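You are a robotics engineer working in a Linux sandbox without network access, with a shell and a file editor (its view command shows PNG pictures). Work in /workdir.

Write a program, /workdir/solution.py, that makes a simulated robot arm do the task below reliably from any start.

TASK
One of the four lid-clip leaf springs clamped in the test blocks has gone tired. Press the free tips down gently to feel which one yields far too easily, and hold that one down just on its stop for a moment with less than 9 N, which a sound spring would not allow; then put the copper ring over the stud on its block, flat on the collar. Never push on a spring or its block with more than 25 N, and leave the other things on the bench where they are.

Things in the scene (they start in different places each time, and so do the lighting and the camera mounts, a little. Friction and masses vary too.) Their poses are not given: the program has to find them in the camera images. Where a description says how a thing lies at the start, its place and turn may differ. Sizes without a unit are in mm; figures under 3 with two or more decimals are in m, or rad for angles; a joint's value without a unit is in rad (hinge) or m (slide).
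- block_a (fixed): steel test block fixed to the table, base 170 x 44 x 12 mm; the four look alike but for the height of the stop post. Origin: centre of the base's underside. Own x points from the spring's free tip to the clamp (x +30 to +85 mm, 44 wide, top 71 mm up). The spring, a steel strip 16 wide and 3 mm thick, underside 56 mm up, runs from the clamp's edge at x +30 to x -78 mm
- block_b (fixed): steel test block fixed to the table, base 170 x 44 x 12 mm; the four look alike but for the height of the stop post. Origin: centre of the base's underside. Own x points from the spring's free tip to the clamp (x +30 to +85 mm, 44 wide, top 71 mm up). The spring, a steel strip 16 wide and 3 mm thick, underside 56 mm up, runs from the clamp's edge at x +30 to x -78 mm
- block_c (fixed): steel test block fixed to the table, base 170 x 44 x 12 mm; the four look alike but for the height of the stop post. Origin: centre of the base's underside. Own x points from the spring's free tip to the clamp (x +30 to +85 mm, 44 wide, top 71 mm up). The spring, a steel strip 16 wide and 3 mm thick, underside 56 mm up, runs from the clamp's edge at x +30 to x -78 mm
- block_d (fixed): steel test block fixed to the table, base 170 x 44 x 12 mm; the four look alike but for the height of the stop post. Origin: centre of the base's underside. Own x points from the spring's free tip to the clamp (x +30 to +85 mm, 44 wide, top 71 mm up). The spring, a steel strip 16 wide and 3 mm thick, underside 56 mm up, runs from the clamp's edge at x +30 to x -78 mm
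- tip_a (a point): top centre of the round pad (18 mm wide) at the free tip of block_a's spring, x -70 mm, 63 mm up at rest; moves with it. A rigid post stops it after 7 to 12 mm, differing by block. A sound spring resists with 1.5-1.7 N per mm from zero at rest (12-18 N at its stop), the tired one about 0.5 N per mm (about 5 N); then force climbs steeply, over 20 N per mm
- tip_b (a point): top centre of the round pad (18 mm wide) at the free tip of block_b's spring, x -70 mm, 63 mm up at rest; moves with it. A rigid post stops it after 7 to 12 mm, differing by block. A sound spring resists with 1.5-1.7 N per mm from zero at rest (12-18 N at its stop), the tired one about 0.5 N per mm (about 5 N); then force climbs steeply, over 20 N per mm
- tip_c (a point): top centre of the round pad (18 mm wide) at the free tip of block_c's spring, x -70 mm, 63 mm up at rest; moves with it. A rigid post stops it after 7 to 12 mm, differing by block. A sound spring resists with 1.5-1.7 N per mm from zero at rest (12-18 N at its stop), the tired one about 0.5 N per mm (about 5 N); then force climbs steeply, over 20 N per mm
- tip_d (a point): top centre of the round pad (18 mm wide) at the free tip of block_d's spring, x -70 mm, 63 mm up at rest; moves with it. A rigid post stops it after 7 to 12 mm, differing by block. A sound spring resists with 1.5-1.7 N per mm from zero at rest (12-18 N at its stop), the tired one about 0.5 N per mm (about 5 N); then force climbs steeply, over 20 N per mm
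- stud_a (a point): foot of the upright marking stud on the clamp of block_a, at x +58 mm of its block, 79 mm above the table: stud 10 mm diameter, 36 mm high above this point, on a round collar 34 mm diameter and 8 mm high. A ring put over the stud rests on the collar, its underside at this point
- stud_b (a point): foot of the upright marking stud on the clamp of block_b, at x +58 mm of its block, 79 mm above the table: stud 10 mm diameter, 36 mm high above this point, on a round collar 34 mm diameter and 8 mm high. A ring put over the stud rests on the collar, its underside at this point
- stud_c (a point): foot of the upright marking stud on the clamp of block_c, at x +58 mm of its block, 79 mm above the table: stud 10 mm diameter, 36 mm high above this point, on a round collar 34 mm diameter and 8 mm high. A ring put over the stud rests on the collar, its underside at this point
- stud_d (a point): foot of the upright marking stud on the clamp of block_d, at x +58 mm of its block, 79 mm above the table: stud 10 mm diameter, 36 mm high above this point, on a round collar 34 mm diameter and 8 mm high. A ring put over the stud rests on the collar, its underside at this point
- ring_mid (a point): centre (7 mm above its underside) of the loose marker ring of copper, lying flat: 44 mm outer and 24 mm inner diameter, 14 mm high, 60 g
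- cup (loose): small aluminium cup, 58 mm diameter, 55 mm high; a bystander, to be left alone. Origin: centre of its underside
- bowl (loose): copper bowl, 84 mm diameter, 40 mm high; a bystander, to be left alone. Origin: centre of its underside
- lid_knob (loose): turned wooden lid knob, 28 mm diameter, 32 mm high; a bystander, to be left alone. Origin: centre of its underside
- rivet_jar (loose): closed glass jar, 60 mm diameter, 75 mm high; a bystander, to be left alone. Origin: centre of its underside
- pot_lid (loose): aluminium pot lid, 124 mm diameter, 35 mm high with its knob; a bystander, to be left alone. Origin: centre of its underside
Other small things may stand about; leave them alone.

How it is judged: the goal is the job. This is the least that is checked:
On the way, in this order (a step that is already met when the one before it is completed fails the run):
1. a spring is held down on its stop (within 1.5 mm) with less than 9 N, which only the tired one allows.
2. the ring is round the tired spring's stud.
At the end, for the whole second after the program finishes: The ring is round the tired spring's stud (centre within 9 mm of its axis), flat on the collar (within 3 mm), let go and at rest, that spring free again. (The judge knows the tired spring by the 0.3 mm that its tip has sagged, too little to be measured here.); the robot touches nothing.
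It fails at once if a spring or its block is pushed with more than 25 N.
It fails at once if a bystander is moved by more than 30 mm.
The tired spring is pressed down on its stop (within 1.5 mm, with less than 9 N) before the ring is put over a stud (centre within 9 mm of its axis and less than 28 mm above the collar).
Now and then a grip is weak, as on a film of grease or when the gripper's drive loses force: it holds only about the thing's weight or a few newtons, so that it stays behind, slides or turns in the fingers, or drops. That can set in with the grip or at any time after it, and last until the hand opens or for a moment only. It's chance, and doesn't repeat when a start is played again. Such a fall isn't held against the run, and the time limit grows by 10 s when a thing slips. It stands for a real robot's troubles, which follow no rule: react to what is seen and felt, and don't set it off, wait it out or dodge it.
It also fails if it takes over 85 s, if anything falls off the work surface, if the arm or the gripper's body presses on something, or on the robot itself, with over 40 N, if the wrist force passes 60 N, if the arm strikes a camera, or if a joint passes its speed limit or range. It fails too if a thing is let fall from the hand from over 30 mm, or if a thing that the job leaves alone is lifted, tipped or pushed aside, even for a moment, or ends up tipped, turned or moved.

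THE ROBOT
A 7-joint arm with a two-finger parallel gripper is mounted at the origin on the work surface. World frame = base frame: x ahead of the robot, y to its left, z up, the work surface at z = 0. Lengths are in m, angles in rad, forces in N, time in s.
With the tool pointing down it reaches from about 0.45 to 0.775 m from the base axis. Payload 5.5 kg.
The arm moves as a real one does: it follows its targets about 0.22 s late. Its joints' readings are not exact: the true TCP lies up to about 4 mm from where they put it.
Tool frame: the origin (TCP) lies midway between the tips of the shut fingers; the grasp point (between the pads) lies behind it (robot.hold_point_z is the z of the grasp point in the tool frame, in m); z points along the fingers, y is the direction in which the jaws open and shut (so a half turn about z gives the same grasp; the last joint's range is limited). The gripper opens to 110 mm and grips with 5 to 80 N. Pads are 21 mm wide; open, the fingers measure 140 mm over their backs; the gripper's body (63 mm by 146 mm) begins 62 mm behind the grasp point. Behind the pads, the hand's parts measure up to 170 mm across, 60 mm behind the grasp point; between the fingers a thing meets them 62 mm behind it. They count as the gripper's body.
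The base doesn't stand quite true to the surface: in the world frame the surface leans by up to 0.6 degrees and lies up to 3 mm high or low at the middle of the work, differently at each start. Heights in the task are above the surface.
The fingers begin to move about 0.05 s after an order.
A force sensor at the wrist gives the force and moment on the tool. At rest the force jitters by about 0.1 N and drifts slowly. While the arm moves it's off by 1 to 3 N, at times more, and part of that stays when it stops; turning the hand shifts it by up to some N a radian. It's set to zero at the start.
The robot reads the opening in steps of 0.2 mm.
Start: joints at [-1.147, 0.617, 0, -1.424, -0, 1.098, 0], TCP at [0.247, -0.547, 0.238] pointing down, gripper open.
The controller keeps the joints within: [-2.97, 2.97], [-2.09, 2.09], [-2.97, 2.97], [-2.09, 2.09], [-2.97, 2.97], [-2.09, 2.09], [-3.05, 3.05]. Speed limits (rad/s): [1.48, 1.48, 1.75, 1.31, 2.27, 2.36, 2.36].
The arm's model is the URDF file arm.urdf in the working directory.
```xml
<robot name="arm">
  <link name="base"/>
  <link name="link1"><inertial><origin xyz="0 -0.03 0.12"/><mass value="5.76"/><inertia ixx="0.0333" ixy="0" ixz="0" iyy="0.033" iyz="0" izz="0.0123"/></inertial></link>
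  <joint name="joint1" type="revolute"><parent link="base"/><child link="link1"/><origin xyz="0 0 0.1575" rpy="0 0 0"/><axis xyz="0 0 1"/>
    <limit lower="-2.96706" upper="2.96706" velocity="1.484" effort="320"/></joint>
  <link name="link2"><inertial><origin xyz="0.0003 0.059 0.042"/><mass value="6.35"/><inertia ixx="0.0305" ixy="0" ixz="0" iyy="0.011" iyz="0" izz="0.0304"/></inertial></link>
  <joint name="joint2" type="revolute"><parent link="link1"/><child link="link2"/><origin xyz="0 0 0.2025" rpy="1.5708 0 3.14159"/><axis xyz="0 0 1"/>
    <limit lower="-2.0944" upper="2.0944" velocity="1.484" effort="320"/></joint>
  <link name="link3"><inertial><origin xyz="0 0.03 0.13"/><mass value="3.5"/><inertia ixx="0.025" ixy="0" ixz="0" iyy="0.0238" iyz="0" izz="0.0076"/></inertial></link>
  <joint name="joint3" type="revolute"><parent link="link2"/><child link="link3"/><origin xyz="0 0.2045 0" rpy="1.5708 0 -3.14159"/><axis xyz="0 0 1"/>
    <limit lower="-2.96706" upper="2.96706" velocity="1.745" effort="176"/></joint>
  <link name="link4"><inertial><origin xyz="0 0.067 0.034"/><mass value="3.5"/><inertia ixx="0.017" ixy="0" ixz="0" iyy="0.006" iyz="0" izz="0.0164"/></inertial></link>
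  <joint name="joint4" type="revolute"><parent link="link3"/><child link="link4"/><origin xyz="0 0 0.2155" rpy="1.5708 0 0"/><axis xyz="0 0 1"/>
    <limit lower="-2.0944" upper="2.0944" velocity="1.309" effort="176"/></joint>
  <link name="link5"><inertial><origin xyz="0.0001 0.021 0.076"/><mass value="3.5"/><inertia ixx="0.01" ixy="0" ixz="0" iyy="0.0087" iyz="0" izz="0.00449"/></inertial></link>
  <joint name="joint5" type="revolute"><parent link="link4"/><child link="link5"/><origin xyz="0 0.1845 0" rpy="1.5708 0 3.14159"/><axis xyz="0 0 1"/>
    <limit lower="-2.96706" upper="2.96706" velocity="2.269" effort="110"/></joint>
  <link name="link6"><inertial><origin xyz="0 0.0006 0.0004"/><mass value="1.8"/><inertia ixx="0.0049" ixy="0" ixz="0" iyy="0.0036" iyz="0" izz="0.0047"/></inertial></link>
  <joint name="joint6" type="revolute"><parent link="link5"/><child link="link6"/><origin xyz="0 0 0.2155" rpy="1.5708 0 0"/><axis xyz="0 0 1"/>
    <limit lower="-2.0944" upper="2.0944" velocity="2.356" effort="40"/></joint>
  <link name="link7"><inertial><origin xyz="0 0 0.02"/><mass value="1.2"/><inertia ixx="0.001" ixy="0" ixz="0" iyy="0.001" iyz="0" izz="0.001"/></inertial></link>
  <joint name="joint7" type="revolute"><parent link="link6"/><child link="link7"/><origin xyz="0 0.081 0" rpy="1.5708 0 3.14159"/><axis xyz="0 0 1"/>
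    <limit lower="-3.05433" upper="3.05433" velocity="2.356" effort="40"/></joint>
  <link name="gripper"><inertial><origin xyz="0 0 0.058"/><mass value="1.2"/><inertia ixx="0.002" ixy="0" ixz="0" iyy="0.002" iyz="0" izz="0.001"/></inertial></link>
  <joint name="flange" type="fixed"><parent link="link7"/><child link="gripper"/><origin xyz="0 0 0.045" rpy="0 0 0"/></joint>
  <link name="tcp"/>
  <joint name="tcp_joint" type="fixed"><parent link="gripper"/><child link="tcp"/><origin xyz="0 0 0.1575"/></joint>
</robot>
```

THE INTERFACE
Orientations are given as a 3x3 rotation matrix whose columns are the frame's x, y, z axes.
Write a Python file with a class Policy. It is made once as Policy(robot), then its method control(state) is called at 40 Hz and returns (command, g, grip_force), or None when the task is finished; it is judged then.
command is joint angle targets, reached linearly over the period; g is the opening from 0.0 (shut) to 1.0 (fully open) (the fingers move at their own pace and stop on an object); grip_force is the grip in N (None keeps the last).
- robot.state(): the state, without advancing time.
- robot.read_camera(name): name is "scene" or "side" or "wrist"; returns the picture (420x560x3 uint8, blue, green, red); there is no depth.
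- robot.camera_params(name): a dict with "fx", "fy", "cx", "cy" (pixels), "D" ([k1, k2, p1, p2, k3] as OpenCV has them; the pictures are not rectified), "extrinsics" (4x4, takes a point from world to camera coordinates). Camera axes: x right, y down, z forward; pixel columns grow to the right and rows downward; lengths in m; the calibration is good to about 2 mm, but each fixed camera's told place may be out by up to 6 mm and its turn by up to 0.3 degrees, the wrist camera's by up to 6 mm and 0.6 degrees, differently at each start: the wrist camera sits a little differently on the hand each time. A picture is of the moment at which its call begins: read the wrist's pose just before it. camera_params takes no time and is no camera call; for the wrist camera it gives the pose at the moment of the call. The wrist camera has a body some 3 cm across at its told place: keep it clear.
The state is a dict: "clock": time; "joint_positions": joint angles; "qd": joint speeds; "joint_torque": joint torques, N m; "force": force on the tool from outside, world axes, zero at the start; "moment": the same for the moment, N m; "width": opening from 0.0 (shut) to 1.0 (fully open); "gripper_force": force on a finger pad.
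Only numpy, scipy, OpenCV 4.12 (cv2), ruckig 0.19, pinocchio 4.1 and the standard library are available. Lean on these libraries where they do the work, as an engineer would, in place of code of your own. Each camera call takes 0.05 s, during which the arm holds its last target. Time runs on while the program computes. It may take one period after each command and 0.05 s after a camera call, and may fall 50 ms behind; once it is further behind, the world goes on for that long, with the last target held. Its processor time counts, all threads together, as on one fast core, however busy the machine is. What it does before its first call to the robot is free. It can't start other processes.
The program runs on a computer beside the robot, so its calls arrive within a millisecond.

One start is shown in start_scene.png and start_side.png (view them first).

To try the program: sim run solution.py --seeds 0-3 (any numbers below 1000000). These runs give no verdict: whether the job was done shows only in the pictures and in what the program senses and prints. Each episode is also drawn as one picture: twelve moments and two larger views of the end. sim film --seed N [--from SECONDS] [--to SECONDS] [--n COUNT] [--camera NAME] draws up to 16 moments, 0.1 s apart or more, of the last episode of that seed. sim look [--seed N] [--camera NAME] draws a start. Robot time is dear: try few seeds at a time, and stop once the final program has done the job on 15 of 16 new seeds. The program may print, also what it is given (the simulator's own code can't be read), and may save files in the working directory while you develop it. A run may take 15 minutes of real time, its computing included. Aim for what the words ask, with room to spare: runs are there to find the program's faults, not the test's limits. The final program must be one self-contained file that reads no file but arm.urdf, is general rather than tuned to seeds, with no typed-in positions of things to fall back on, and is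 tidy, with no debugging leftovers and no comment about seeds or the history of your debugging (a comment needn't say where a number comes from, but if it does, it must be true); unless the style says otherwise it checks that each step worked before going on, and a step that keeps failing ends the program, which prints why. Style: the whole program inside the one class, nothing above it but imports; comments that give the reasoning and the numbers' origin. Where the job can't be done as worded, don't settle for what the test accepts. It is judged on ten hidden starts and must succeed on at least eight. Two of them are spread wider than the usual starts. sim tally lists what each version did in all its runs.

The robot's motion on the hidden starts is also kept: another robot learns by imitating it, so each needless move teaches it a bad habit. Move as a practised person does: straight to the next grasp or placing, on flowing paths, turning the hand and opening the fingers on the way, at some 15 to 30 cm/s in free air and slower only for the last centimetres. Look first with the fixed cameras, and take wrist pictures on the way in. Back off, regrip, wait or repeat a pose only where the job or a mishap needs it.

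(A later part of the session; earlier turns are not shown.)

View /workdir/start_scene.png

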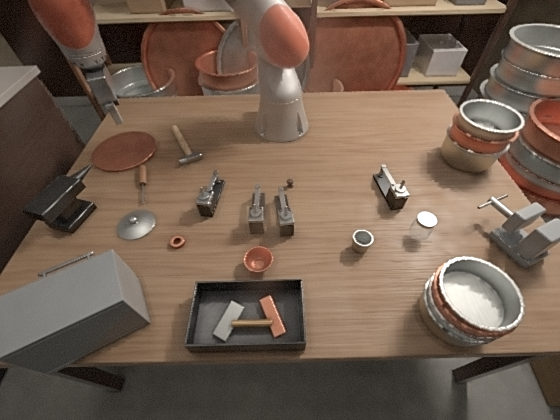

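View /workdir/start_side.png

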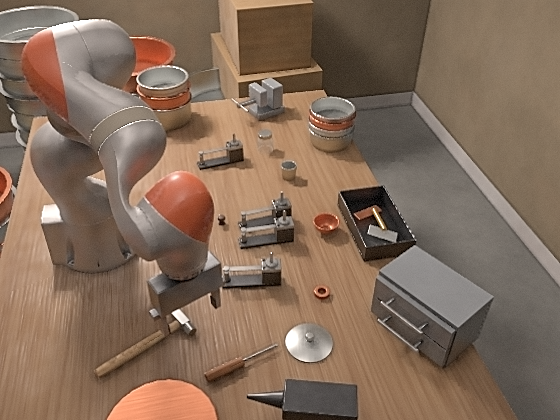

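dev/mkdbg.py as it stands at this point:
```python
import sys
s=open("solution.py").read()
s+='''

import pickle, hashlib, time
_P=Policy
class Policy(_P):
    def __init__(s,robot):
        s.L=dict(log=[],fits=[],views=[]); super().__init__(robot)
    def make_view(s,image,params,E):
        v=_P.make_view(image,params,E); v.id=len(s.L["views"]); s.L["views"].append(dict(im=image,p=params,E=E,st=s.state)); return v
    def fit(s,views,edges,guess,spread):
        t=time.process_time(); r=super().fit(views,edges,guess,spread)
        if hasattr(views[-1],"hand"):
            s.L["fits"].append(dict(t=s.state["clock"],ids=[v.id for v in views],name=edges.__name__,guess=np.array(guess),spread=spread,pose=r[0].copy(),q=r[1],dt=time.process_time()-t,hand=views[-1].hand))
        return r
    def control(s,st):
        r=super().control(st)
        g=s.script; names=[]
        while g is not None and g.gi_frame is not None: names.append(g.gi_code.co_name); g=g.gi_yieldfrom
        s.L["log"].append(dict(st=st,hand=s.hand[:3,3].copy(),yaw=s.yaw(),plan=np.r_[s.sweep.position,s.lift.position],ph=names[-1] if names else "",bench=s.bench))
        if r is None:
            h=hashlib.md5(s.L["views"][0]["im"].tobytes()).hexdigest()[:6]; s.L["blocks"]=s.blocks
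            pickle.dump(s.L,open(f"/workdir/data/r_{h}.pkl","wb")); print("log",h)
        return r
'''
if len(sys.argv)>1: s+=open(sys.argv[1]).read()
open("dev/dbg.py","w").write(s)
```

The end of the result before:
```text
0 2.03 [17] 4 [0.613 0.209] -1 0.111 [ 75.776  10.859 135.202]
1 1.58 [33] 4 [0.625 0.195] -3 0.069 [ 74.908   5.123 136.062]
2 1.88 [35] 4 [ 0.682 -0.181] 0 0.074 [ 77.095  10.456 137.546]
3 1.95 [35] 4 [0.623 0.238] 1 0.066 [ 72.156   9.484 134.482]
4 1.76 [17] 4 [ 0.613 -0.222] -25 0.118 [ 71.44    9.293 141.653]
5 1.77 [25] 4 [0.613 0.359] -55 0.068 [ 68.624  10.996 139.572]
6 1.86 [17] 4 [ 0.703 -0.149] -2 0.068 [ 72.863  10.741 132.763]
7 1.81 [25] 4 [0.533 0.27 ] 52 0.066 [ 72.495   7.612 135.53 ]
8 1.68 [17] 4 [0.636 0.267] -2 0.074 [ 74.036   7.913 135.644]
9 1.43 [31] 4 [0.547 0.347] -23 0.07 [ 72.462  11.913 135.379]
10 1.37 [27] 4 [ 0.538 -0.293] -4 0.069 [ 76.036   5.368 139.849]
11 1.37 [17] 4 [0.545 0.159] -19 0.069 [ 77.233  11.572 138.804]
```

```bash
cd /workdir; python3 dev/mkdbg.py; sim run dev/dbg.py --seeds 0-1
```

```text
seed 0: ran (20.75 s, 0.97 s of it while the program computed)
  peaks (forces smoothed over 0.04 s; joint_speed as a share of its limit): {'wrist_N': 8.77, 'joint_speed': 0.76}
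  printed:
    Spring at y = -0.19 m: 0.31 N/mm.
    Held on its stop, 10.8 mm down, with 2.7 N.
    The ring caught on the stud; lining it up again.
    The ring caught on the stud; lining it up again.
    The ring caught on the stud; lining it up again.
    The ring is not where it was seen.
    The ring is not where it was seen.
    The ring is not where it was seen.
    The ring is not where it was seen.
    Stopped: the ring could not be put on the collar in five tries.
    log 7e2834
seed 1: ran (28.69 s, 0.39 s of it while the program computed)
  peaks (forces smoothed over 0.04 s; joint_speed as a share of its limit): {'wrist_N': 9.56, 'joint_speed': 0.49}
  printed:
    Spring at y = -0.24 m: 1.73 N/mm.
    Spring at y = -0.17 m: 1.88 N/mm.
    Spring at y = -0.02 m: 0.77 N/mm.
    Held on its stop, 8.6 mm down, with 5.9 N.
    Spring at y = +0.27 m: 1.10 N/mm.
    Spring at y = +0.27 m: 1.75 N/mm.
    Spring at y = -0.02 m: 0.21 N/mm.
    A spring's tip was not felt where it was seen.
    Spring at y = -0.24 m: 2.12 N/mm.
    Stopped: no spring could be held on its stop with less than 9 N.
    log b05ef2
seed 0 drawn, picture: /workdir/pics/film_17_0.png
seed 1 drawn, picture: /workdir/pics/film_17_1.png
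2 run
```

```bash
cd /workdir; cat > dev/show.py <<'E'
import sys,pickle,numpy as np,cv2
np.set_printoptions(precision=2,suppress=True,linewidth=220)
L=pickle.load(open(f"data/r_{sys.argv[1]}.pkl","rb"))
U=np.array([1e3,1e3,1e3,57.3,57.3,57.3])
if len(sys.argv)>2:
    for l in L["log"][::int(sys.argv[4]) if len(sys.argv)>4 else 1]:
        s=l["st"]
        if float(sys.argv[2])<=s["clock"]<=float(sys.argv[3]): print("%.3f %-12s"%(s["clock"],l["ph"]),l["hand"]*1e3,"pz %.2f"%(l["plan"][3]*1e3),"F",s["force"],"w %.1f g %.1f"%(s["width"]*110,s["gripper_force"]))
else:
    for f in L["fits"]: print("%.2f"%f["t"],f["name"],f["ids"],"pose",(f["pose"]*U)[:5],"d",((f["pose"]-f["guess"])*U)[:5],"q %.2f dt %.3f"%(f["q"],f["dt"]),"hand",f["hand"][:3,3]*1e3)
    p=None
    for l in L["log"]:
        if l["ph"]!=p: p=l["ph"]; print("%.2f %s b%.1f"%(l["st"]["clock"],p,l["bench"]*1e3),end=" | ")
    print()
E
python3 dev/show.py 7e2834; python3 dev/show.py b05ef2; python3 dev/show.py 7e2834 2.8 9.5
```

View /workdir/pics/film_17_0.png

```text
1.72 block_edges [3] pose [ 459.57 -189.96   -1.92  -15.63    0.  ] d [ 3.26 -2.79 -1.92 -0.29  0.  ] q 0.55 dt 0.128 hand [ 349.2  -279.18  158.62]
1.97 block_edges [3, 4] pose [ 459.34 -191.72    0.59  -15.57    0.  ] d [-0.23 -1.77  2.51  0.06  0.  ] q 0.35 dt 0.152 hand [ 372.1  -220.41  145.94]
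7.52 ring_edges [5] pose [621.31 199.57  18.2    0.     0.  ] d [ 8.28 -9.98 -0.81  0.    0.  ] q 0.43 dt 0.016 hand [554.08 104.18 157.18]
7.77 ring_edges [5, 6] pose [621.71 201.67  13.86   0.     0.  ] d [ 0.41  2.1  -4.34  0.    0.  ] q 0.48 dt 0.024 hand [588.06 157.61 157.19]
8.37 ring_edges [5, 6, 7] pose [621.44 202.15  11.67   0.     0.  ] d [-0.27  0.48 -2.19  0.    0.  ] q 0.38 dt 0.028 hand [622.58 201.89  93.79]
10.99 ring_edges [8] pose [546.8  -88.95 157.44 -16.13   2.85] d [-0.99  0.02 -2.56  0.    2.85] q 0.40 dt 0.016 hand [547.8  -88.98 157.01]
10.99 block_edges [8] pose [ 463.6  -186.94   12.01  -15.5     0.  ] d [4.26 4.78 0.   0.07 0.  ] q 0.31 dt 0.012 hand [547.8  -88.98 157.01]
11.24 ring_edges [9] pose [ 531.35 -149.34  156.65  -16.14    2.57] d [-0.44 -0.02 -0.79  0.    2.57] q 0.40 dt 0.016 hand [ 532.77 -149.34  157.  ]
11.24 block_edges [8, 9] pose [ 463.11 -188.96   12.01  -15.51    0.  ] d [-0.49 -2.02  0.   -0.01  0.  ] q 0.15 dt 0.024 hand [ 532.77 -149.34  157.  ]
12.27 ring_edges [10] pose [ 519.09 -202.4   133.16  -16.13   -0.09] d [-0.58  0.11 -0.61  0.   -0.09] q 0.36 dt 0.024 hand [ 521.09 -202.51  134.13]
12.27 block_edges [8, 10] pose [ 463.34 -189.4    12.01  -15.71    0.  ] d [-0.26 -2.46  0.   -0.21  0.  ] q 0.18 dt 0.020 hand [ 521.09 -202.51  134.13]
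12.34 ring_edges [11] pose [ 519.11 -202.45  144.09  -16.13    0.13] d [-0.16  0.02 -0.29  0.    0.13] q 0.33 dt 0.016 hand [ 521.28 -202.58  145.35]
12.34 block_edges [8, 11] pose [ 465.29 -192.49   12.01  -15.12    0.  ] d [ 1.69 -5.55  0.    0.38  0.  ] q 0.19 dt 0.020 hand [ 521.28 -202.58  145.35]
13.32 ring_edges [12] pose [ 519.66 -202.59  133.37  -16.13    2.23] d [-0.   -0.08  0.27  0.    2.23] q 0.36 dt 0.020 hand [ 521.82 -202.64  134.36]
13.32 block_edges [8, 12] pose [ 463.24 -189.35   12.01  -15.7     0.  ] d [-0.36 -2.41  0.   -0.2   0.  ] q 0.19 dt 0.020 hand [ 521.82 -202.64  134.36]
13.39 ring_edges [13] pose [ 520.05 -202.56  145.34  -16.13    2.95] d [0.22 0.1  0.83 0.   2.95] q 0.33 dt 0.020 hand [ 522.  -202.7  145.5]
13.39 block_edges [8, 13] pose [ 463.11 -189.31   12.01  -15.73    0.  ] d [-0.49 -2.37  0.   -0.23  0.  ] q 0.17 dt 0.020 hand [ 522.  -202.7  145.5]
14.52 ring_edges [14] pose [ 517.89 -211.61   97.88    0.      0.  ] d [-1.61 -9.17 -0.13  0.    0.  ] q 0.20 dt 0.012 hand [ 521.64 -202.65  138.86]
15.07 ring_edges [17] pose [ 517.58 -211.2    97.92    0.      0.  ] d [-1.92 -8.77 -0.09  0.    0.  ] q 0.21 dt 0.012 hand [ 521.45 -202.58  157.06]
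15.07 ring_edges [17] pose [ 433.35 -221.74    7.      0.      0.  ] d [-3.65 15.26  0.    0.    0.  ] q 0.05 dt 0.008 hand [ 521.45 -202.58  157.06]
15.07 ring_edges [17] pose [460.47  32.21   7.     0.     0.  ] d [11.47 -9.79  0.    0.    0.  ] q 0.16 dt 0.012 hand [ 521.45 -202.58  157.06]
15.07 ring_edges [17] pose [629.  84.   7.   0.   0.] d [0. 0. 0. 0. 0.] q 0.00 dt 0.000 hand [ 521.45 -202.58  157.06]
15.07 ring_edges [17] pose [656. 126.   7.   0.   0.] d [0. 0. 0. 0. 0.] q 0.00 dt 0.000 hand [ 521.45 -202.58  157.06]
15.07 ring_edges [17] pose [ 520.72 -126.06    7.      0.      0.  ] d [-3.28 -6.06  0.    0.    0.  ] q 0.11 dt 0.016 hand [ 521.45 -202.58  157.06]
15.07 ring_edges [17] pose [460.51  32.13   7.     0.     0.  ] d [ 8.51 -3.87  0.    0.    0.  ] q 0.16 dt 0.012 hand [ 521.45 -202.58  157.06]
15.07 ring_edges [17] pose [692.  78.   7.   0.   0.] d [0. 0. 0. 0. 0.] q 0.00 dt 0.000 hand [ 521.45 -202.58  157.06]
15.07 ring_edges [17] pose [659. 147.   7.   0.   0.] d [0. 0. 0. 0. 0.] q 0.00 dt 0.004 hand [ 521.45 -202.58  157.06]
15.07 ring_edges [17] pose [511.94   9.82   7.     0.     0.  ] d [ 5.94 15.82  0.    0.    0.  ] q 0.09 dt 0.016 hand [ 521.45 -202.58  157.06]
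15.07 ring_edges [17] pose [ 477.29 -207.6     7.      0.      0.  ] d [ 4.29 14.4   0.    0.    0.  ] q 0.20 dt 0.012 hand [ 521.45 -202.58  157.06]
15.07 ring_edges [17] pose [ 650.39 -127.89    7.      0.      0.  ] d [12.39 10.11  0.    0.    0.  ] q 0.06 dt 0.012 hand [ 521.45 -202.58  157.06]
15.07 ring_edges [17] pose [608.97 -80.97   7.     0.     0.  ] d [-11.03 -14.97   0.     0.     0.  ] q 0.09 dt 0.012 hand [ 521.45 -202.58  157.06]
15.77 ring_edges [18] pose [ 509.57 -122.08   19.63    0.      0.  ] d [-16.82   0.03   0.62   0.     0.  ] q 0.08 dt 0.016 hand [ 523.59 -174.67  157.01]
16.02 ring_edges [19] pose [ 511.24 -134.51   18.91    0.      0.  ] d [-15.15 -12.41  -0.1    0.     0.  ] q 0.11 dt 0.016 hand [ 524.92 -144.36  157.02]
16.32 ring_edges [20] pose [ 533.95 -124.56   19.09    0.      0.  ] d [ 7.56 -2.45  0.08  0.    0.  ] q 0.11 dt 0.016 hand [ 526.26 -123.    157.02]
16.39 ring_edges [21] pose [ 517.25 -138.13   19.27    0.      0.  ] d [ -9.14 -16.03   0.25   0.     0.  ] q 0.12 dt 0.012 hand [ 526.37 -122.35  157.02]
16.47 ring_edges [22] pose [ 515.36 -205.59   98.84    0.      0.  ] d [-4.14 -3.15  0.83  0.    0.  ] q 0.21 dt 0.012 hand [ 526.39 -122.17  157.01]
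16.92 ring_edges [25] pose [ 515.43 -205.62   98.9     0.      0.  ] d [-4.06 -3.18  0.89  0.    0.  ] q 0.22 dt 0.012 hand [ 526.38 -122.1   157.01]
16.92 ring_edges [25] pose [458.28  35.93   7.     0.     0.  ] d [ 9.28 -6.07  0.    0.    0.  ] q 0.13 dt 0.012 hand [ 526.38 -122.1   157.01]
16.92 ring_edges [25] pose [ 447.92 -244.25    7.      0.      0.  ] d [10.92 -4.25  0.    0.    0.  ] q 0.13 dt 0.008 hand [ 526.38 -122.1   157.01]
16.92 ring_edges [25] pose [629.  87.   7.   0.   0.] d [0. 0. 0. 0. 0.] q 0.00 dt 0.000 hand [ 526.38 -122.1   157.01]
16.92 ring_edges [25] pose [345.23 -59.75   7.     0.     0.  ] d [-13.77  -8.75   0.     0.     0.  ] q 0.11 dt 0.012 hand [ 526.38 -122.1   157.01]
16.92 ring_edges [25] pose [458.37  36.08   7.     0.     0.  ] d [6.37 0.08 0.   0.   0.  ] q 0.14 dt 0.016 hand [ 526.38 -122.1   157.01]
16.92 ring_edges [25] pose [ 528.37 -127.73    7.      0.      0.  ] d [ 4.37 -7.73  0.    0.    0.  ] q 0.08 dt 0.012 hand [ 526.38 -122.1   157.01]
16.92 ring_edges [25] pose [692.  78.   7.   0.   0.] d [0. 0. 0. 0. 0.] q 0.00 dt 0.000 hand [ 526.38 -122.1   157.01]
16.92 ring_edges [25] pose [ 380. -198.    7.    0.    0.] d [0. 0. 0. 0. 0.] q 0.00 dt 0.004 hand [ 526.38 -122.1   157.01]
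16.92 ring_edges [25] pose [458.44  36.1    7.     0.     0.  ] d [-2.56  3.1   0.    0.    0.  ] q 0.14 dt 0.012 hand [ 526.38 -122.1   157.01]
16.92 ring_edges [25] pose [ 500.11 -260.38    7.      0.      0.  ] d [0.11 9.62 0.   0.   0.  ] q 0.15 dt 0.012 hand [ 526.38 -122.1   157.01]
16.92 ring_edges [25] pose [366.62 -66.97   7.     0.     0.  ] d [ -1.38 -12.97   0.     0.     0.  ] q 0.05 dt 0.012 hand [ 526.38 -122.1   157.01]
16.92 ring_edges [25] pose [663.21 -97.93   7.     0.     0.  ] d [ 7.21 -1.93  0.    0.    0.  ] q 0.06 dt 0.016 hand [ 526.38 -122.1   157.01]
17.12 ring_edges [26] pose [ 530.07 -124.79   19.35    0.      0.  ] d [ 3.92 -2.67  0.34  0.    0.  ] q 0.12 dt 0.016 hand [ 526.39 -122.11  157.01]
17.20 ring_edges [27] pose [ 530.   -124.79   19.27    0.      0.  ] d [ 3.86 -2.68  0.26  0.    0.  ] q 0.12 dt 0.012 hand [ 526.38 -122.11  157.01]
17.30 ring_edges [28] pose [ 530.   -124.71   19.52    0.      0.  ] d [ 3.85 -2.59  0.51  0.    0.  ] q 0.12 dt 0.008 hand [ 526.28 -122.13  157.01]
17.38 ring_edges [29] pose [ 533.44 -126.13   18.32    0.      0.  ] d [ 7.3  -4.02 -0.69  0.    0.  ] q 0.11 dt 0.012 hand [ 526.18 -122.13  157.01]
17.45 ring_edges [30] pose [ 515.41 -205.47   98.86    0.      0.  ] d [-4.09 -3.03  0.85  0.    0.  ] q 0.20 dt 0.012 hand [ 526.16 -122.13  157.01]
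17.90 ring_edges [33] pose [ 515.29 -205.58   98.85    0.      0.  ] d [-4.2  -3.14  0.84  0.    0.  ] q 0.21 dt 0.012 hand [ 526.15 -122.12  157.01]
17.90 ring_edges [33] pose [458.25  35.99   7.     0.     0.  ] d [ 9.25 -6.01  0.    0.    0.  ] q 0.13 dt 0.016 hand [ 526.15 -122.12  157.01]
17.90 ring_edges [33] pose [ 448.   -244.36    7.      0.      0.  ] d [11.   -4.36  0.    0.    0.  ] q 0.14 dt 0.012 hand [ 526.15 -122.12  157.01]
17.90 ring_edges [33] pose [656. 126.   7.   0.   0.] d [0. 0. 0. 0. 0.] q 0.00 dt 0.000 hand [ 526.15 -122.12  157.01]
17.90 ring_edges [33] pose [632.  81.   7.   0.   0.] d [0. 0. 0. 0. 0.] q 0.00 dt 0.000 hand [ 526.15 -122.12  157.01]
17.90 ring_edges [33] pose [458.39  36.1    7.     0.     0.  ] d [6.39 0.1  0.   0.   0.  ] q 0.13 dt 0.012 hand [ 526.15 -122.12  157.01]
17.90 ring_edges [33] pose [ 526.99 -126.21    7.      0.      0.  ] d [-0.01 -6.21  0.    0.    0.  ] q 0.10 dt 0.012 hand [ 526.15 -122.12  157.01]
17.90 ring_edges [33] pose [692.  78.   7.   0.   0.] d [0. 0. 0. 0. 0.] q 0.00 dt 0.004 hand [ 526.15 -122.12  157.01]
17.90 ring_edges [33] pose [ 383. -198.    7.    0.    0.] d [0. 0. 0. 0. 0.] q 0.00 dt 0.004 hand [ 526.15 -122.12  157.01]
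17.90 ring_edges [33] pose [458.5   36.09   7.     0.     0.  ] d [-2.5   3.09  0.    0.    0.  ] q 0.14 dt 0.016 hand [ 526.15 -122.12  157.01]
17.90 ring_edges [33] pose [ 499.87 -260.56    7.      0.      0.  ] d [-0.13  9.44  0.    0.    0.  ] q 0.15 dt 0.016 hand [ 526.15 -122.12  157.01]
17.90 ring_edges [33] pose [366.72 -66.83   7.     0.     0.  ] d [ -1.28 -12.83   0.     0.     0.  ] q 0.05 dt 0.012 hand [ 526.15 -122.12  157.01]
17.90 ring_edges [33] pose [663.25 -98.09   7.     0.     0.  ] d [ 7.25 -2.09  0.    0.    0.  ] q 0.06 dt 0.012 hand [ 526.15 -122.12  157.01]
18.12 ring_edges [34] pose [ 533.15 -126.16   18.35    0.      0.  ] d [ 6.89 -4.03 -0.66  0.    0.  ] q 0.09 dt 0.016 hand [ 526.15 -122.12  157.01]
18.19 ring_edges [35] pose [ 533.14 -126.09   18.51    0.      0.  ] d [ 6.87 -3.97 -0.5   0.    0.  ] q 0.09 dt 0.008 hand [ 526.15 -122.12  157.01]
18.27 ring_edges [36] pose [ 533.47 -126.04   18.41    0.      0.  ] d [ 7.2  -3.92 -0.6   0.    0.  ] q 0.11 dt 0.016 hand [ 526.17 -122.11  157.01]
18.34 ring_edges [37] pose [ 528.35 -126.01   17.91    0.      0.  ] d [ 2.08 -3.89 -1.1   0.    0.  ] q 0.09 dt 0.016 hand [ 526.24 -122.12  157.01]
18.42 ring_edges [38] pose [ 515.3  -205.73   98.85    0.      0.  ] d [-4.19 -3.29  0.84  0.    0.  ] q 0.22 dt 0.012 hand [ 526.27 -122.12  157.01]
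18.87 ring_edges [41] pose [ 515.22 -205.59   98.88    0.      0.  ] d [-4.27 -3.16  0.87  0.    0.  ] q 0.22 dt 0.012 hand [ 526.26 -122.12  157.01]
18.87 ring_edges [41] pose [ 448.03 -244.35    7.      0.      0.  ] d [11.03 -4.35  0.    0.    0.  ] q 0.13 dt 0.012 hand [ 526.26 -122.12  157.01]
18.87 ring_edges [41] pose [458.21  35.98   7.     0.     0.  ] d [ 9.21 -6.02  0.    0.    0.  ] q 0.14 dt 0.016 hand [ 526.26 -122.12  157.01]
18.87 ring_edges [41] pose [656. 126.   7.   0.   0.] d [0. 0. 0. 0. 0.] q 0.00 dt 0.004 hand [ 526.26 -122.12  157.01]
18.87 ring_edges [41] pose [629.  90.   7.   0.   0.] d [0. 0. 0. 0. 0.] q 0.00 dt 0.000 hand [ 526.26 -122.12  157.01]
18.87 ring_edges [41] pose [458.28  36.13   7.     0.     0.  ] d [6.28 0.13 0.   0.   0.  ] q 0.14 dt 0.012 hand [ 526.26 -122.12  157.01]
18.87 ring_edges [41] pose [ 527.06 -126.12    7.      0.      0.  ] d [ 0.06 -6.12  0.    0.    0.  ] q 0.10 dt 0.012 hand [ 526.26 -122.12  157.01]
18.87 ring_edges [41] pose [692.  78.   7.   0.   0.] d [0. 0. 0. 0. 0.] q 0.00 dt 0.000 hand [ 526.26 -122.12  157.01]
18.87 ring_edges [41] pose [ 383. -198.    7.    0.    0.] d [0. 0. 0. 0. 0.] q 0.00 dt 0.000 hand [ 526.26 -122.12  157.01]
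18.87 ring_edges [41] pose [458.37  36.16   7.     0.     0.  ] d [-2.63  3.16  0.    0.    0.  ] q 0.14 dt 0.012 hand [ 526.26 -122.12  157.01]
18.87 ring_edges [41] pose [ 500.17 -260.44    7.      0.      0.  ] d [0.17 9.56 0.   0.   0.  ] q 0.14 dt 0.012 hand [ 526.26 -122.12  157.01]
18.87 ring_edges [41] pose [366.56 -66.92   7.     0.     0.  ] d [ -1.44 -12.92   0.     0.     0.  ] q 0.05 dt 0.012 hand [ 526.26 -122.12  157.01]
18.87 ring_edges [41] pose [663.2  -98.03   7.     0.     0.  ] d [ 7.2  -2.03  0.    0.    0.  ] q 0.06 dt 0.012 hand [ 526.26 -122.12  157.01]
19.10 ring_edges [42] pose [ 529.63 -125.32   18.79    0.      0.  ] d [ 3.35 -3.24 -0.22  0.    0.  ] q 0.12 dt 0.016 hand [ 526.26 -122.12  157.01]
19.18 ring_edges [43] pose [ 529.59 -125.31   18.84    0.      0.  ] d [ 3.32 -3.23 -0.17  0.    0.  ] q 0.12 dt 0.012 hand [ 526.27 -122.12  157.01]
19.25 ring_edges [44] pose [ 529.54 -125.41   18.71    0.      0.  ] d [ 3.27 -3.33 -0.3   0.    0.  ] q 0.11 dt 0.012 hand [ 526.27 -122.12  157.01]
19.32 ring_edges [45] pose [ 529.6  -125.54   18.41    0.      0.  ] d [ 3.32 -3.46 -0.6   0.    0.  ] q 0.11 dt 0.012 hand [ 526.27 -122.09  157.01]
19.40 ring_edges [46] pose [ 515.32 -205.68   98.83    0.      0.  ] d [-4.17 -3.25  0.82  0.    0.  ] q 0.22 dt 0.012 hand [ 526.27 -122.09  157.01]
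0.00 approach b0.0 | 2.04 feel_spring b0.0 | 2.92 hold_on_stop b12.0 | 5.79 approach b12.0 | 7.84 pick_ring b12.0 | 9.17 approach b12.0 | 11.32 place_ring b12.0 | 11.34 set_down b12.0 | 11.92 approach b12.0 | 12.42 set_down b12.0 | 12.97 approach b12.0 | 13.47 set_down b12.0 | 14.02 let_go b12.0 | 14.14 rise b12.0 | 14.67 pause b12.0 | 14.97 approach b12.0 | 16.47 pause b12.0 | 16.82 approach b12.0 | 17.45 pause b12.0 | 17.80 approach b12.0 | 18.42 pause b12.0 | 18.77 approach b12.0 | 19.40  b12.0 | 
1.62 block_edges [3] pose [ 483.89 -242.37   -0.53   -1.87    0.  ] d [-4.3  -0.57 -0.53 -0.25  0.  ] q 0.34 dt 0.100 hand [ 360.58 -346.41  161.26]
1.87 block_edges [3, 4] pose [ 483.94 -242.54   -0.96   -2.08    0.  ] d [ 0.05 -0.18 -0.43 -0.2   0.  ] q 0.27 dt 0.064 hand [ 390.25 -290.7   146.19]
2.17 block_edges [3, 5] pose [ 485.44 -243.4     0.96   -1.9     0.  ] d [ 1.55 -1.03  1.48 -0.03  0.  ] q 0.35 dt 0.124 hand [ 412.57 -243.68  145.02]
4.52 block_edges [6] pose [ 632.11 -173.16    0.92   -1.72    0.  ] d [0. 0. 0. 0. 0.] q 0.00 dt 0.004 hand [ 454.56 -224.07  143.23]
4.77 block_edges [7] pose [ 628.   -174.82   -2.17   -2.91    0.  ] d [-4.11 -1.66 -3.09 -1.18  0.  ] q 0.41 dt 0.032 hand [ 514.86 -195.5   146.07]
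6.97 block_edges [8] pose [561.46 -16.87  -0.81   1.14   0.  ] d [-2.8   0.23 -0.76  0.65  0.  ] q 0.32 dt 0.152 hand [ 540.58 -125.71  143.84]
7.22 block_edges [8, 9] pose [561.52 -17.01  -0.63   1.13   0.  ] d [ 0.06 -0.14  0.18 -0.01  0.  ] q 0.28 dt 0.088 hand [515.41 -67.51 145.1 ]
13.09 block_edges [10] pose [500.77 275.27  -3.63  15.19   0.  ] d [-1.24  4.47 -3.33  0.25  0.  ] q 0.46 dt 0.036 hand [460.31 138.65 144.73]
13.34 block_edges [10, 11] pose [499.83 274.6   -6.55  15.26   0.  ] d [-0.95 -0.67 -2.91  0.06  0.  ] q 0.42 dt 0.044 hand [447.48 201.79 144.72]
14.82 block_edges [12] pose [503.4  274.45   0.46  15.26   0.  ] d [ 3.57 -0.14 -1.78  0.01  0.  ] q 0.37 dt 0.095 hand [433.08 256.64 122.54]
14.89 block_edges [12, 13] pose [501.17 273.53  -4.3   15.43   0.  ] d [-2.23 -0.93 -4.76  0.17  0.  ] q 0.34 dt 0.044 hand [433.08 256.64 135.98]
< truncated lines 103-200 >
...0.6
5.092 hold_on_stop [ 391.87 -172.92   64.19] pz 64.24 F [-7.12 -1.18  0.93] w 0.4 g 0.5
5.117 hold_on_stop [ 391.86 -172.92   64.2 ] pz 64.24 F [-7.19 -1.24  0.9 ] w 0.4 g 0.5
5.142 hold_on_stop [ 391.86 -172.91   64.21] pz 64.24 F [-7.2  -1.25  0.8 ] w 0.4 g 0.5
5.167 hold_on_stop [ 391.86 -172.92   64.21] pz 64.24 F [-7.28 -1.49  0.92] w 0.4 g 0.5
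5.192 hold_on_stop [ 391.87 -172.92   64.22] pz 64.24 F [-7.15 -1.3   0.97] w 0.4 g 0.5
5.217 hold_on_stop [ 391.86 -172.92   64.22] pz 64.24 F [-7.16 -1.34  1.03] w 0.4 g 0.5
5.242 hold_on_stop [ 391.86 -172.91   64.23] pz 64.24 F [-7.22 -1.27  0.89] w 0.4 g 0.5
5.267 hold_on_stop [ 391.86 -172.91   64.23] pz 64.24 F [-7.07 -1.32  0.97] w 0.4 g 0.5
5.292 hold_on_stop [ 391.87 -172.92   64.23] pz 64.24 F [-7.21 -1.27  0.95] w 0.4 g 0.5
5.317 hold_on_stop [ 391.87 -172.92   64.23] pz 64.24 F [-7.25 -1.32  0.89] w 0.4 g 0.5
5.342 hold_on_stop [ 391.87 -172.91   64.24] pz 64.24 F [-7.13 -1.35  0.98] w 0.4 g 0.5
5.367 hold_on_stop [ 391.86 -172.92   64.23] pz 64.24 F [-6.96 -1.27  0.85] w 0.4 g 0.5
5.392 hold_on_stop [ 391.87 -172.91   64.24] pz 64.24 F [-7.21 -1.27  0.92] w 0.4 g 0.5
5.417 hold_on_stop [ 391.87 -172.92   64.24] pz 64.24 F [-7.12 -1.21  0.79] w 0.4 g 0.5
5.442 hold_on_stop [ 391.86 -172.91   64.24] pz 64.24 F [-7.33 -1.2   1.01] w 0.4 g 0.5
5.467 hold_on_stop [ 391.87 -172.91   64.24] pz 64.24 F [-7.14 -1.21  0.88] w 0.4 g 0.5
5.492 hold_on_stop [ 391.87 -172.92   64.24] pz 64.24 F [-7.   -1.33  0.93] w 0.4 g 0.5
5.517 hold_on_stop [ 391.87 -172.92   64.24] pz 64.24 F [-7.24 -1.34  0.9 ] w 0.4 g 0.5
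5.542 hold_on_stop [ 391.87 -172.92   64.24] pz 64.24 F [-7.1  -1.38  0.69] w 0.4 g 0.5
5.567 hold_on_stop [ 391.87 -172.92   64.24] pz 64.24 F [-7.19 -1.36  0.88] w 0.4 g 0.5
5.592 hold_on_stop [ 391.87 -172.92   64.24] pz 64.24 F [-7.32 -1.26  0.79] w 0.4 g 0.5
5.617 hold_on_stop [ 391.87 -172.92   64.24] pz 64.24 F [-7.18 -1.24  1.02] w 0.4 g 0.5
5.642 hold_on_stop [ 391.86 -172.91   64.24] pz 64.24 F [-7.11 -1.24  0.83] w 0.4 g 0.5
5.667 hold_on_stop [ 391.86 -172.91   64.24] pz 64.24 F [-7.15 -1.28  1.03] w 0.4 g 0.5
5.692 hold_on_stop [ 391.86 -172.91   64.24] pz 64.24 F [-7.2  -1.31  0.87] w 0.4 g 0.5
5.717 hold_on_stop [ 391.87 -172.91   64.24] pz 64.24 F [-7.15 -1.12  0.71] w 0.4 g 0.5
5.742 hold_on_stop [ 391.87 -172.92   64.24] pz 64.24 F [-7.01 -1.23  0.81] w 0.4 g 0.5
5.767 hold_on_stop [ 391.87 -172.92   64.24] pz 64.24 F [-7.12 -1.28  0.73] w 0.4 g 0.5
5.792 approach     [ 391.86 -172.91   64.24] pz 64.27 F [-7.08 -1.44  1.  ] w 0.4 g 0.5
5.817 approach     [ 391.87 -172.92   64.24] pz 64.44 F [-6.99 -1.16  0.89] w 0.4 g 0.5
5.842 approach     [ 391.87 -172.92   64.24] pz 64.92 F [-6.96 -1.37  0.82] w 0.4 g 0.5
5.867 approach     [ 391.87 -172.92   64.26] pz 65.84 F [-7.04 -1.32  0.78] w 0.4 g 0.5
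5.892 approach     [ 391.86 -172.92   64.33] pz 67.37 F [-6.9  -1.53  0.21] w 0.4 g 0.4
5.917 approach     [ 391.86 -172.91   64.54] pz 69.62 F [-6.22 -1.74 -0.56] w 0.4 g 0.2
5.942 approach     [ 391.86 -172.9    64.99] pz 72.62 F [-6.2  -1.65 -1.59] w 0.4 g 0.0
5.967 approach     [ 391.84 -172.89   65.8 ] pz 76.37 F [-6.14 -1.77 -1.47] w 0.4 g 0.0
5.992 approach     [ 391.8  -172.88   67.1 ] pz 80.87 F [-6.1  -1.   -2.25] w 0.4 g 0.0
6.017 approach     [ 391.79 -172.87   68.96] pz 86.08 F [-6.59 -1.12 -2.5 ] w 0.4 g 0.0
6.042 approach     [ 391.79 -172.87   71.47] pz 91.88 F [-6.24 -1.57 -2.5 ] w 0.4 g 0.0
6.067 approach     [ 391.82 -172.89   74.66] pz 98.12 F [-6.36 -0.92 -2.59] w 0.4 g 0.0
6.092 approach     [ 391.88 -172.91   78.54] pz 104.64 F [-6.16 -1.1  -3.12] w 0.4 g 0.0
6.117 approach     [ 391.97 -172.95   83.07] pz 111.30 F [-6.65 -1.33 -2.48] w 0.4 g 0.0
6.142 approach     [ 392.1  -173.     88.18] pz 117.94 F [-6.79 -1.4  -1.68] w 3.4 g 0.0
6.167 approach     [ 392.27 -173.01   93.78] pz 124.42 F [-6.86 -2.08 -0.98] w 9.6 g 0.0
6.192 approach     [ 392.5  -172.94   99.74] pz 130.58 F [-6.83 -2.84 -0.95] w 17.4 g 0.0
6.217 approach     [ 392.84 -172.71  105.94] pz 136.27 F [-6.99 -3.71 -0.28] w 26.4 g 0.0
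6.242 approach     [ 393.31 -172.21  112.24] pz 141.35 F [-7.73 -2.86 -0.03] w 35.9 g 0.0
6.267 approach     [ 393.96 -171.36  118.49] pz 145.70 F [-8.02 -3.57  0.47] w 45.9 g 0.0
6.292 approach     [ 394.83 -170.1   124.57] pz 149.30 F [-7.9  -3.91  1.5 ] w 54.1 g 0.0
6.317 approach     [ 395.94 -168.38  130.3 ] pz 152.15 F [-8.05 -3.91  2.2 ] w 58.9 g 0.0
6.342 approach     [ 397.31 -166.16  135.58] pz 154.25 F [-7.6  -3.64  2.19] w 61.7 g 0.0
6.367 approach     [ 398.94 -163.44  140.3 ] pz 155.64 F [-7.65 -3.84  2.17] w 63.5 g 0.0
6.392 approach     [ 400.85 -160.2   144.38] pz 156.46 F [-7.56 -3.84  2.3 ] w 64.6 g 0.0
6.417 approach     [ 403.06 -156.45  147.8 ] pz 156.87 F [-8.53 -3.26  2.05] w 65.2 g 0.0
6.442 approach     [ 405.54 -152.2   150.53] pz 157.00 F [-7.73 -3.2   1.84] w 65.6 g 0.0
6.467 approach     [ 408.29 -147.51  152.61] pz 157.01 F [-7.98 -3.38  2.16] w 65.7 g 0.0
6.492 approach     [ 411.27 -142.43  154.13] pz 157.01 F [-7.84 -2.76  1.12] w 65.7 g 0.0
6.517 approach     [ 414.42 -137.03  155.18] pz 157.01 F [-7.74 -3.06  0.71] w 65.9 g 0.0
6.542 approach     [ 417.7  -131.41  155.87] pz 157.01 F [-7.39 -2.69  0.89] w 65.9 g 0.0
6.567 approach     [ 421.05 -125.65  156.31] pz 157.01 F [-7.38 -2.6   0.19] w 65.9 g 0.0
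6.592 approach     [ 424.46 -119.78  156.6 ] pz 157.01 F [-6.84 -2.17 -0.22] w 65.9 g 0.0
6.617 approach     [ 427.89 -113.84  156.78] pz 157.01 F [-6.78 -1.3   0.24] w 65.9 g 0.0
6.642 approach     [ 431.36 -107.88  156.9 ] pz 157.01 F [-6.25 -1.83  0.22] w 65.9 g 0.0
6.667 approach     [ 434.84 -101.88  156.98] pz 157.01 F [-5.66 -1.67 -0.17] w 65.9 g 0.0
6.692 approach     [438.33 -95.86 157.02] pz 157.01 F [-5.05 -1.49  0.26] w 65.9 g 0.0
6.717 approach     [441.8  -89.83 157.  ] pz 157.01 F [-6.09 -2.06  0.35] w 65.9 g 0.0
6.742 approach     [445.31 -83.8  157.04] pz 157.01 F [-6.74 -1.66  0.38] w 65.9 g 0.0
6.767 approach     [448.82 -77.76 157.06] pz 157.01 F [-6.44 -2.01 -0.57] w 65.9 g 0.0
6.792 approach     [452.33 -71.71 157.08] pz 157.01 F [-6.6  -1.86 -0.28] w 65.9 g 0.0
6.817 approach     [455.84 -65.66 157.1 ] pz 157.01 F [-6.17 -1.93 -0.4 ] w 65.9 g 0.0
6.842 approach     [459.35 -59.61 157.1 ] pz 157.01 F [-6.07 -1.85  0.16] w 65.9 g 0.0
6.867 approach     [462.86 -53.56 157.1 ] pz 157.01 F [-6.46 -1.25  0.77] w 65.9 g 0.0
6.892 approach     [466.36 -47.51 157.1 ] pz 157.01 F [-6.39 -1.87  1.02] w 65.9 g 0.0
6.917 approach     [469.87 -41.45 157.11] pz 157.01 F [-7.27 -1.42  0.42] w 65.9 g 0.0
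6.942 approach     [473.37 -35.39 157.1 ] pz 157.01 F [-6.5  -1.51  0.25] w 65.9 g 0.0
6.967 approach     [476.88 -29.33 157.11] pz 157.01 F [-6.48 -1.6   0.03] w 65.9 g 0.0
6.992 approach     [480.39 -23.28 157.11] pz 157.01 F [-6.1  -1.73  0.04] w 65.9 g 0.0
7.017 approach     [483.9  -17.21 157.12] pz 157.01 F [-6.49 -1.71  0.14] w 65.9 g 0.0
7.042 approach     [487.41 -11.15 157.12] pz 157.01 F [-6.47 -1.86  0.46] w 65.9 g 0.0
7.067 approach     [490.91  -5.09 157.12] pz 157.01 F [-6.71 -1.55  0.22] w 65.9 g 0.0
7.092 approach     [494.42   0.97 157.12] pz 157.01 F [-6.89 -1.09  0.43] w 65.9 g 0.0
7.117 approach     [497.93   7.03 157.13] pz 157.01 F [-6.59 -0.94  0.4 ] w 65.9 g 0.0
7.142 approach     [501.43  13.1  157.13] pz 157.01 F [-6.59 -1.09  0.84] w 65.9 g 0.0
7.167 approach     [504.94  19.17 157.13] pz 157.01 F [-6.16 -0.56  1.04] w 65.9 g 0.0
7.192 approach     [508.44  25.23 157.13] pz 157.01 F [-6.4  -1.13  0.42] w 65.9 g 0.0
7.217 approach     [511.96  31.29 157.14] pz 157.01 F [-6.61 -0.93 -0.25] w 65.9 g 0.0
7.242 approach     [515.47  37.37 157.14] pz 157.01 F [-6.   -1.16 -0.92] w 65.9 g 0.0
7.267 approach     [518.97  43.44 157.14] pz 157.01 F [-6.8  -0.84 -0.08] w 65.9 g 0.0
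7.292 approach     [522.48  49.51 157.14] pz 157.01 F [-7.03 -1.88 -0.52] w 65.9 g 0.0
7.317 approach     [525.99  55.57 157.15] pz 157.01 F [-6.04 -1.25 -0.01] w 65.9 g 0.0
7.342 approach     [529.5   61.65 157.15] pz 157.01 F [-5.52 -1.95  0.08] w 65.9 g 0.0
7.367 approach     [533.01  67.72 157.15] pz 157.01 F [-6.01 -1.3   0.1 ] w 65.9 g 0.0
7.392 approach     [536.52  73.8  157.16] pz 157.01 F [-6.61 -1.18  0.95] w 65.9 g 0.0
7.417 approach     [540.03  79.87 157.16] pz 157.01 F [-7.15 -1.43  0.07] w 65.9 g 0.0
7.442 approach     [543.54  85.95 157.17] pz 157.01 F [-6.74 -0.79 -0.57] w 65.9 g 0.0
7.467 approach     [547.05  92.03 157.17] pz 157.01 F [-6.54 -0.95 -0.15] w 65.9 g 0.0
7.492 approach     [550.57  98.1  157.17] pz 157.01 F [-6.57 -0.95  0.72] w 65.9 g 0.0
7.517 approach     [554.08 104.18 157.18] pz 157.01 F [-6.15 -1.48 -0.18] w 65.9 g 0.0
7.592 approach     [564.49 122.25 157.19] pz 157.01 F [-5.1   0.17 -0.38] w 65.9 g 0.0
7.617 approach     [567.58 127.81 157.18] pz 157.01 F [-6.03  0.12 -0.5 ] w 65.9 g 0.0
7.642 approach     [570.61 133.07 157.16] pz 157.01 F [-7.5  -2.34 -0.3 ] w 65.9 g 0.0
7.667 approach     [573.89 138.36 157.15] pz 157.01 F [-7.53 -0.99 -0.8 ] w 65.9 g 0.0
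7.692 approach     [577.37 143.59 157.17] pz 157.01 F [-7.02 -0.23  0.18] w 65.9 g 0.0
7.717 approach     [580.91 148.58 157.18] pz 157.01 F [-6.42  0.12 -0.39] w 65.9 g 0.0
7.742 approach     [584.49 153.25 157.19] pz 157.01 F [-6.6   0.15  0.15] w 65.9 g 0.0
7.767 approach     [588.06 157.61 157.19] pz 157.01 F [-6.54 -0.17 -0.09] w 65.9 g 0.0
7.842 pick_ring    [598.64 169.4  157.17] pz 156.99 F [-4.85 -0.02  0.25] w 65.9 g 0.0
7.867 pick_ring    [601.79 172.83 157.16] pz 156.84 F [-5.59 -0.42  0.24] w 65.9 g 0.0
7.892 pick_ring    [604.77 176.15 157.13] pz 156.45 F [-5.99 -2.2   0.22] w 65.9 g 0.0
7.917 pick_ring    [607.77 179.63 157.12] pz 155.68 F [-5.86 -0.94  0.34] w 65.9 g 0.0
7.942 pick_ring    [610.63 183.29 157.06] pz 154.41 F [-5.62 -1.25  0.68] w 65.9 g 0.0
7.967 pick_ring    [613.21 186.9  156.9 ] pz 152.53 F [-5.04 -0.68  0.9 ] w 65.9 g 0.0
7.992 pick_ring    [615.42 190.27 156.53] pz 150.03 F [-5.5  -0.42  0.96] w 65.9 g 0.0
8.017 pick_ring    [617.23 193.24 155.85] pz 146.91 F [-4.96  0.24  1.42] w 65.9 g 0.0
8.042 pick_ring    [618.67 195.69 154.78] pz 143.16 F [-4.89  1.02  1.6 ] w 65.9 g 0.0
8.067 pick_ring    [619.78 197.58 153.22] pz 138.78 F [-5.34  0.97  1.98] w 65.9 g 0.0
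8.092 pick_ring    [620.54 198.95 151.13] pz 133.78 F [-5.52  0.61  2.41] w 65.9 g 0.0
8.117 pick_ring    [621.07 199.89 148.46] pz 128.17 F [-5.98 -0.13  2.4 ] w 65.9 g 0.0
8.142 pick_ring    [621.45 200.5  145.22] pz 122.03 F [-6.43 -0.8   2.38] w 65.9 g 0.0
8.167 pick_ring    [621.73 200.93 141.37] pz 115.49 F [-6.72 -1.03  2.45] w 65.9 g 0.0
8.192 pick_ring    [621.94 201.21 136.92] pz 108.67 F [-6.19 -0.72  2.5 ] w 65.9 g 0.0
8.217 pick_ring    [622.12 201.42 131.9 ] pz 101.71 F [-6.74 -0.82  2.32] w 65.9 g 0.0
8.242 pick_ring    [622.26 201.57 126.34] pz 94.71 F [-6.15 -1.31  2.  ] w 65.9 g 0.0
8.267 pick_ring    [622.36 201.68 120.34] pz 87.71 F [-6.02 -1.19  1.25] w 65.9 g 0.0
8.292 pick_ring    [622.45 201.75 113.99] pz 80.71 F [-5.69 -1.53  0.76] w 65.9 g 0.0
8.317 pick_ring    [622.5  201.82 107.39] pz 73.71 F [-6.33 -1.73  0.78] w 65.9 g 0.0
8.342 pick_ring    [622.55 201.86 100.64] pz 66.71 F [-6.58 -1.92  1.15] w 65.9 g 0.0
8.367 pick_ring    [622.58 201.89  93.79] pz 46.33 F [-6.6  -2.34  0.01] w 65.9 g 0.0
8.442 pick_ring    [622.59 201.93  73.19] pz 40.22 F [-6.6  -1.72 -1.89] w 65.9 g 0.0
8.467 pick_ring    [622.47 201.91  66.87] pz 34.69 F [-7.22 -1.93 -1.93] w 65.9 g 0.0
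8.492 pick_ring    [622.43 201.93  60.79] pz 29.88 F [-6.37 -1.43  1.58] w 65.9 g 0.0
8.517 pick_ring    [622.47 202.02  54.63] pz 25.81 F [-6.6  -1.09  0.08] w 65.9 g 0.0
8.542 pick_ring    [622.43 202.1   48.47] pz 22.50 F [-6.04 -1.08 -1.21] w 65.9 g 0.0
8.567 pick_ring    [622.32 202.14  42.58] pz 19.94 F [-5.72 -1.67 -2.38] w 65.9 g 0.0
8.592 pick_ring    [622.16 202.16  37.16] pz 18.06 F [-6.23 -1.49 -2.97] w 65.9 g 0.0
8.617 pick_ring    [622.01 202.15  32.36] pz 16.71 F [-6.26 -2.36 -3.03] w 65.9 g 0.0
8.642 pick_ring    [621.86 202.14  28.24] pz 15.76 F [-6.5  -2.16 -2.76] w 65.9 g 0.0
8.667 pick_ring    [621.76 202.14  24.89] pz 15.04 F [-6.54 -1.81 -3.05] w 65.9 g 0.0
8.692 pick_ring    [621.66 202.13  22.15] pz 14.41 F [-6.52 -1.59 -2.42] w 65.9 g 0.0
8.717 pick_ring    [621.56 202.13  19.96] pz 13.78 F [-6.2  -1.65 -1.54] w 65.9 g 0.0
8.742 pick_ring    [621.51 202.12  18.27] pz 13.16 F [-6.03 -1.41 -1.45] w 65.9 g 0.0
8.767 pick_ring    [621.48 202.12  16.93] pz 12.53 F [-5.8  -1.47 -1.2 ] w 65.9 g 0.0
8.792 pick_ring    [621.48 202.13  15.85] pz 11.91 F [-5.96 -1.41 -0.74] w 65.9 g 0.0
8.817 pick_ring    [621.48 202.13  14.93] pz 11.28 F [-6.45 -1.16 -0.8 ] w 65.9 g 0.0
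8.842 pick_ring    [621.49 202.14  14.11] pz 10.66 F [-6.42 -1.3  -0.28] w 65.9 g 0.0
8.867 pick_ring    [621.49 202.14  13.35] pz 10.03 F [-6.46 -1.31 -0.37] w 65.9 g 0.0
8.892 pick_ring    [621.49 202.15  12.64] pz 9.43 F [-6.45 -1.45 -0.13] w 65.9 g 0.0
8.917 pick_ring    [621.49 202.15  11.96] pz 8.96 F [-6.46 -1.49  0.15] w 65.9 g 0.0
8.942 pick_ring    [621.49 202.15  11.3 ] pz 8.73 F [-6.59 -1.65 -0.11] w 65.9 g 0.0
8.967 pick_ring    [621.48 202.15  10.66] pz 8.67 F [-6.61 -1.91  0.11] w 65.9 g 0.0
8.992 pick_ring    [621.46 202.15  10.07] pz 8.67 F [-6.42 -1.74 -0.03] w 65.9 g 0.0
9.017 pick_ring    [621.44 202.15   9.59] pz 8.67 F [-6.6  -1.65 -0.45] w 65.9 g 0.0
9.042 pick_ring    [621.42 202.14   9.24] pz 8.67 F [-6.65 -1.74 -0.42] w 65.9 g 0.0
9.067 pick_ring    [621.4  202.13   9.01] pz 8.67 F [-6.71 -1.88 -0.47] w 65.9 g 0.0
9.092 pick_ring    [621.4  202.13   8.87] pz 8.67 F [-6.77 -1.73 -0.24] w 63.1 g 0.0
9.117 pick_ring    [621.41 202.14   8.79] pz 8.67 F [-6.63 -1.85 -0.26] w 57.0 g 0.0
9.142 pick_ring    [621.42 202.14   8.74] pz 8.67 F [-6.54 -1.56 -0.04] w 49.1 g 0.0
9.167 approach     [621.43 202.14   8.71] pz 8.69 F [-6.57 -1.58  0.86] w 43.8 g 12.1
9.192 approach     [621.43 202.15   8.7 ] pz 8.87 F [-7.09 -1.92  1.27] w 43.8 g 12.0
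9.217 approach     [621.43 202.15   8.69] pz 9.34 F [-7.07 -1.94  1.36] w 43.8 g 12.0
9.242 approach     [621.42 202.15   8.71] pz 10.27 F [-6.92 -1.74  0.6 ] w 43.8 g 12.0
9.267 approach     [621.4  202.14   8.77] pz 11.79 F [-6.35 -1.64 -1.08] w 43.8 g 12.0
9.292 approach     [621.37 202.13   8.93] pz 14.04 F [-6.21 -1.71 -1.81] w 43.8 g 12.0
9.317 approach     [621.35 202.11   9.35] pz 17.04 F [-6.38 -1.57 -2.22] w 43.8 g 12.0
9.342 approach     [621.3  202.1   10.13] pz 20.79 F [-5.99 -1.38 -2.71] w 43.8 g 12.0
9.367 approach     [621.24 202.09  11.38] pz 25.29 F [-6.09 -1.38 -3.31] w 43.8 g 12.0
9.392 approach     [621.2  202.08  13.22] pz 30.54 F [-6.85 -1.47 -3.35] w 43.8 g 12.0
9.417 approach     [621.18 202.07  15.71] pz 36.43 F [-6.48 -1.77 -3.4 ] w 43.8 g 12.0
9.442 approach     [621.19 202.08  18.88] pz 42.82 F [-6.71 -1.13 -2.99] w 43.8 g 12.0
9.467 approach     [621.22 202.09  22.76] pz 49.56 F [-6.08 -2.   -3.6 ] w 43.8 g 12.0
9.492 approach     [621.28 202.11  27.33] pz 56.50 F [-6.87 -1.34 -3.3 ] w 43.8 g 12.0
```

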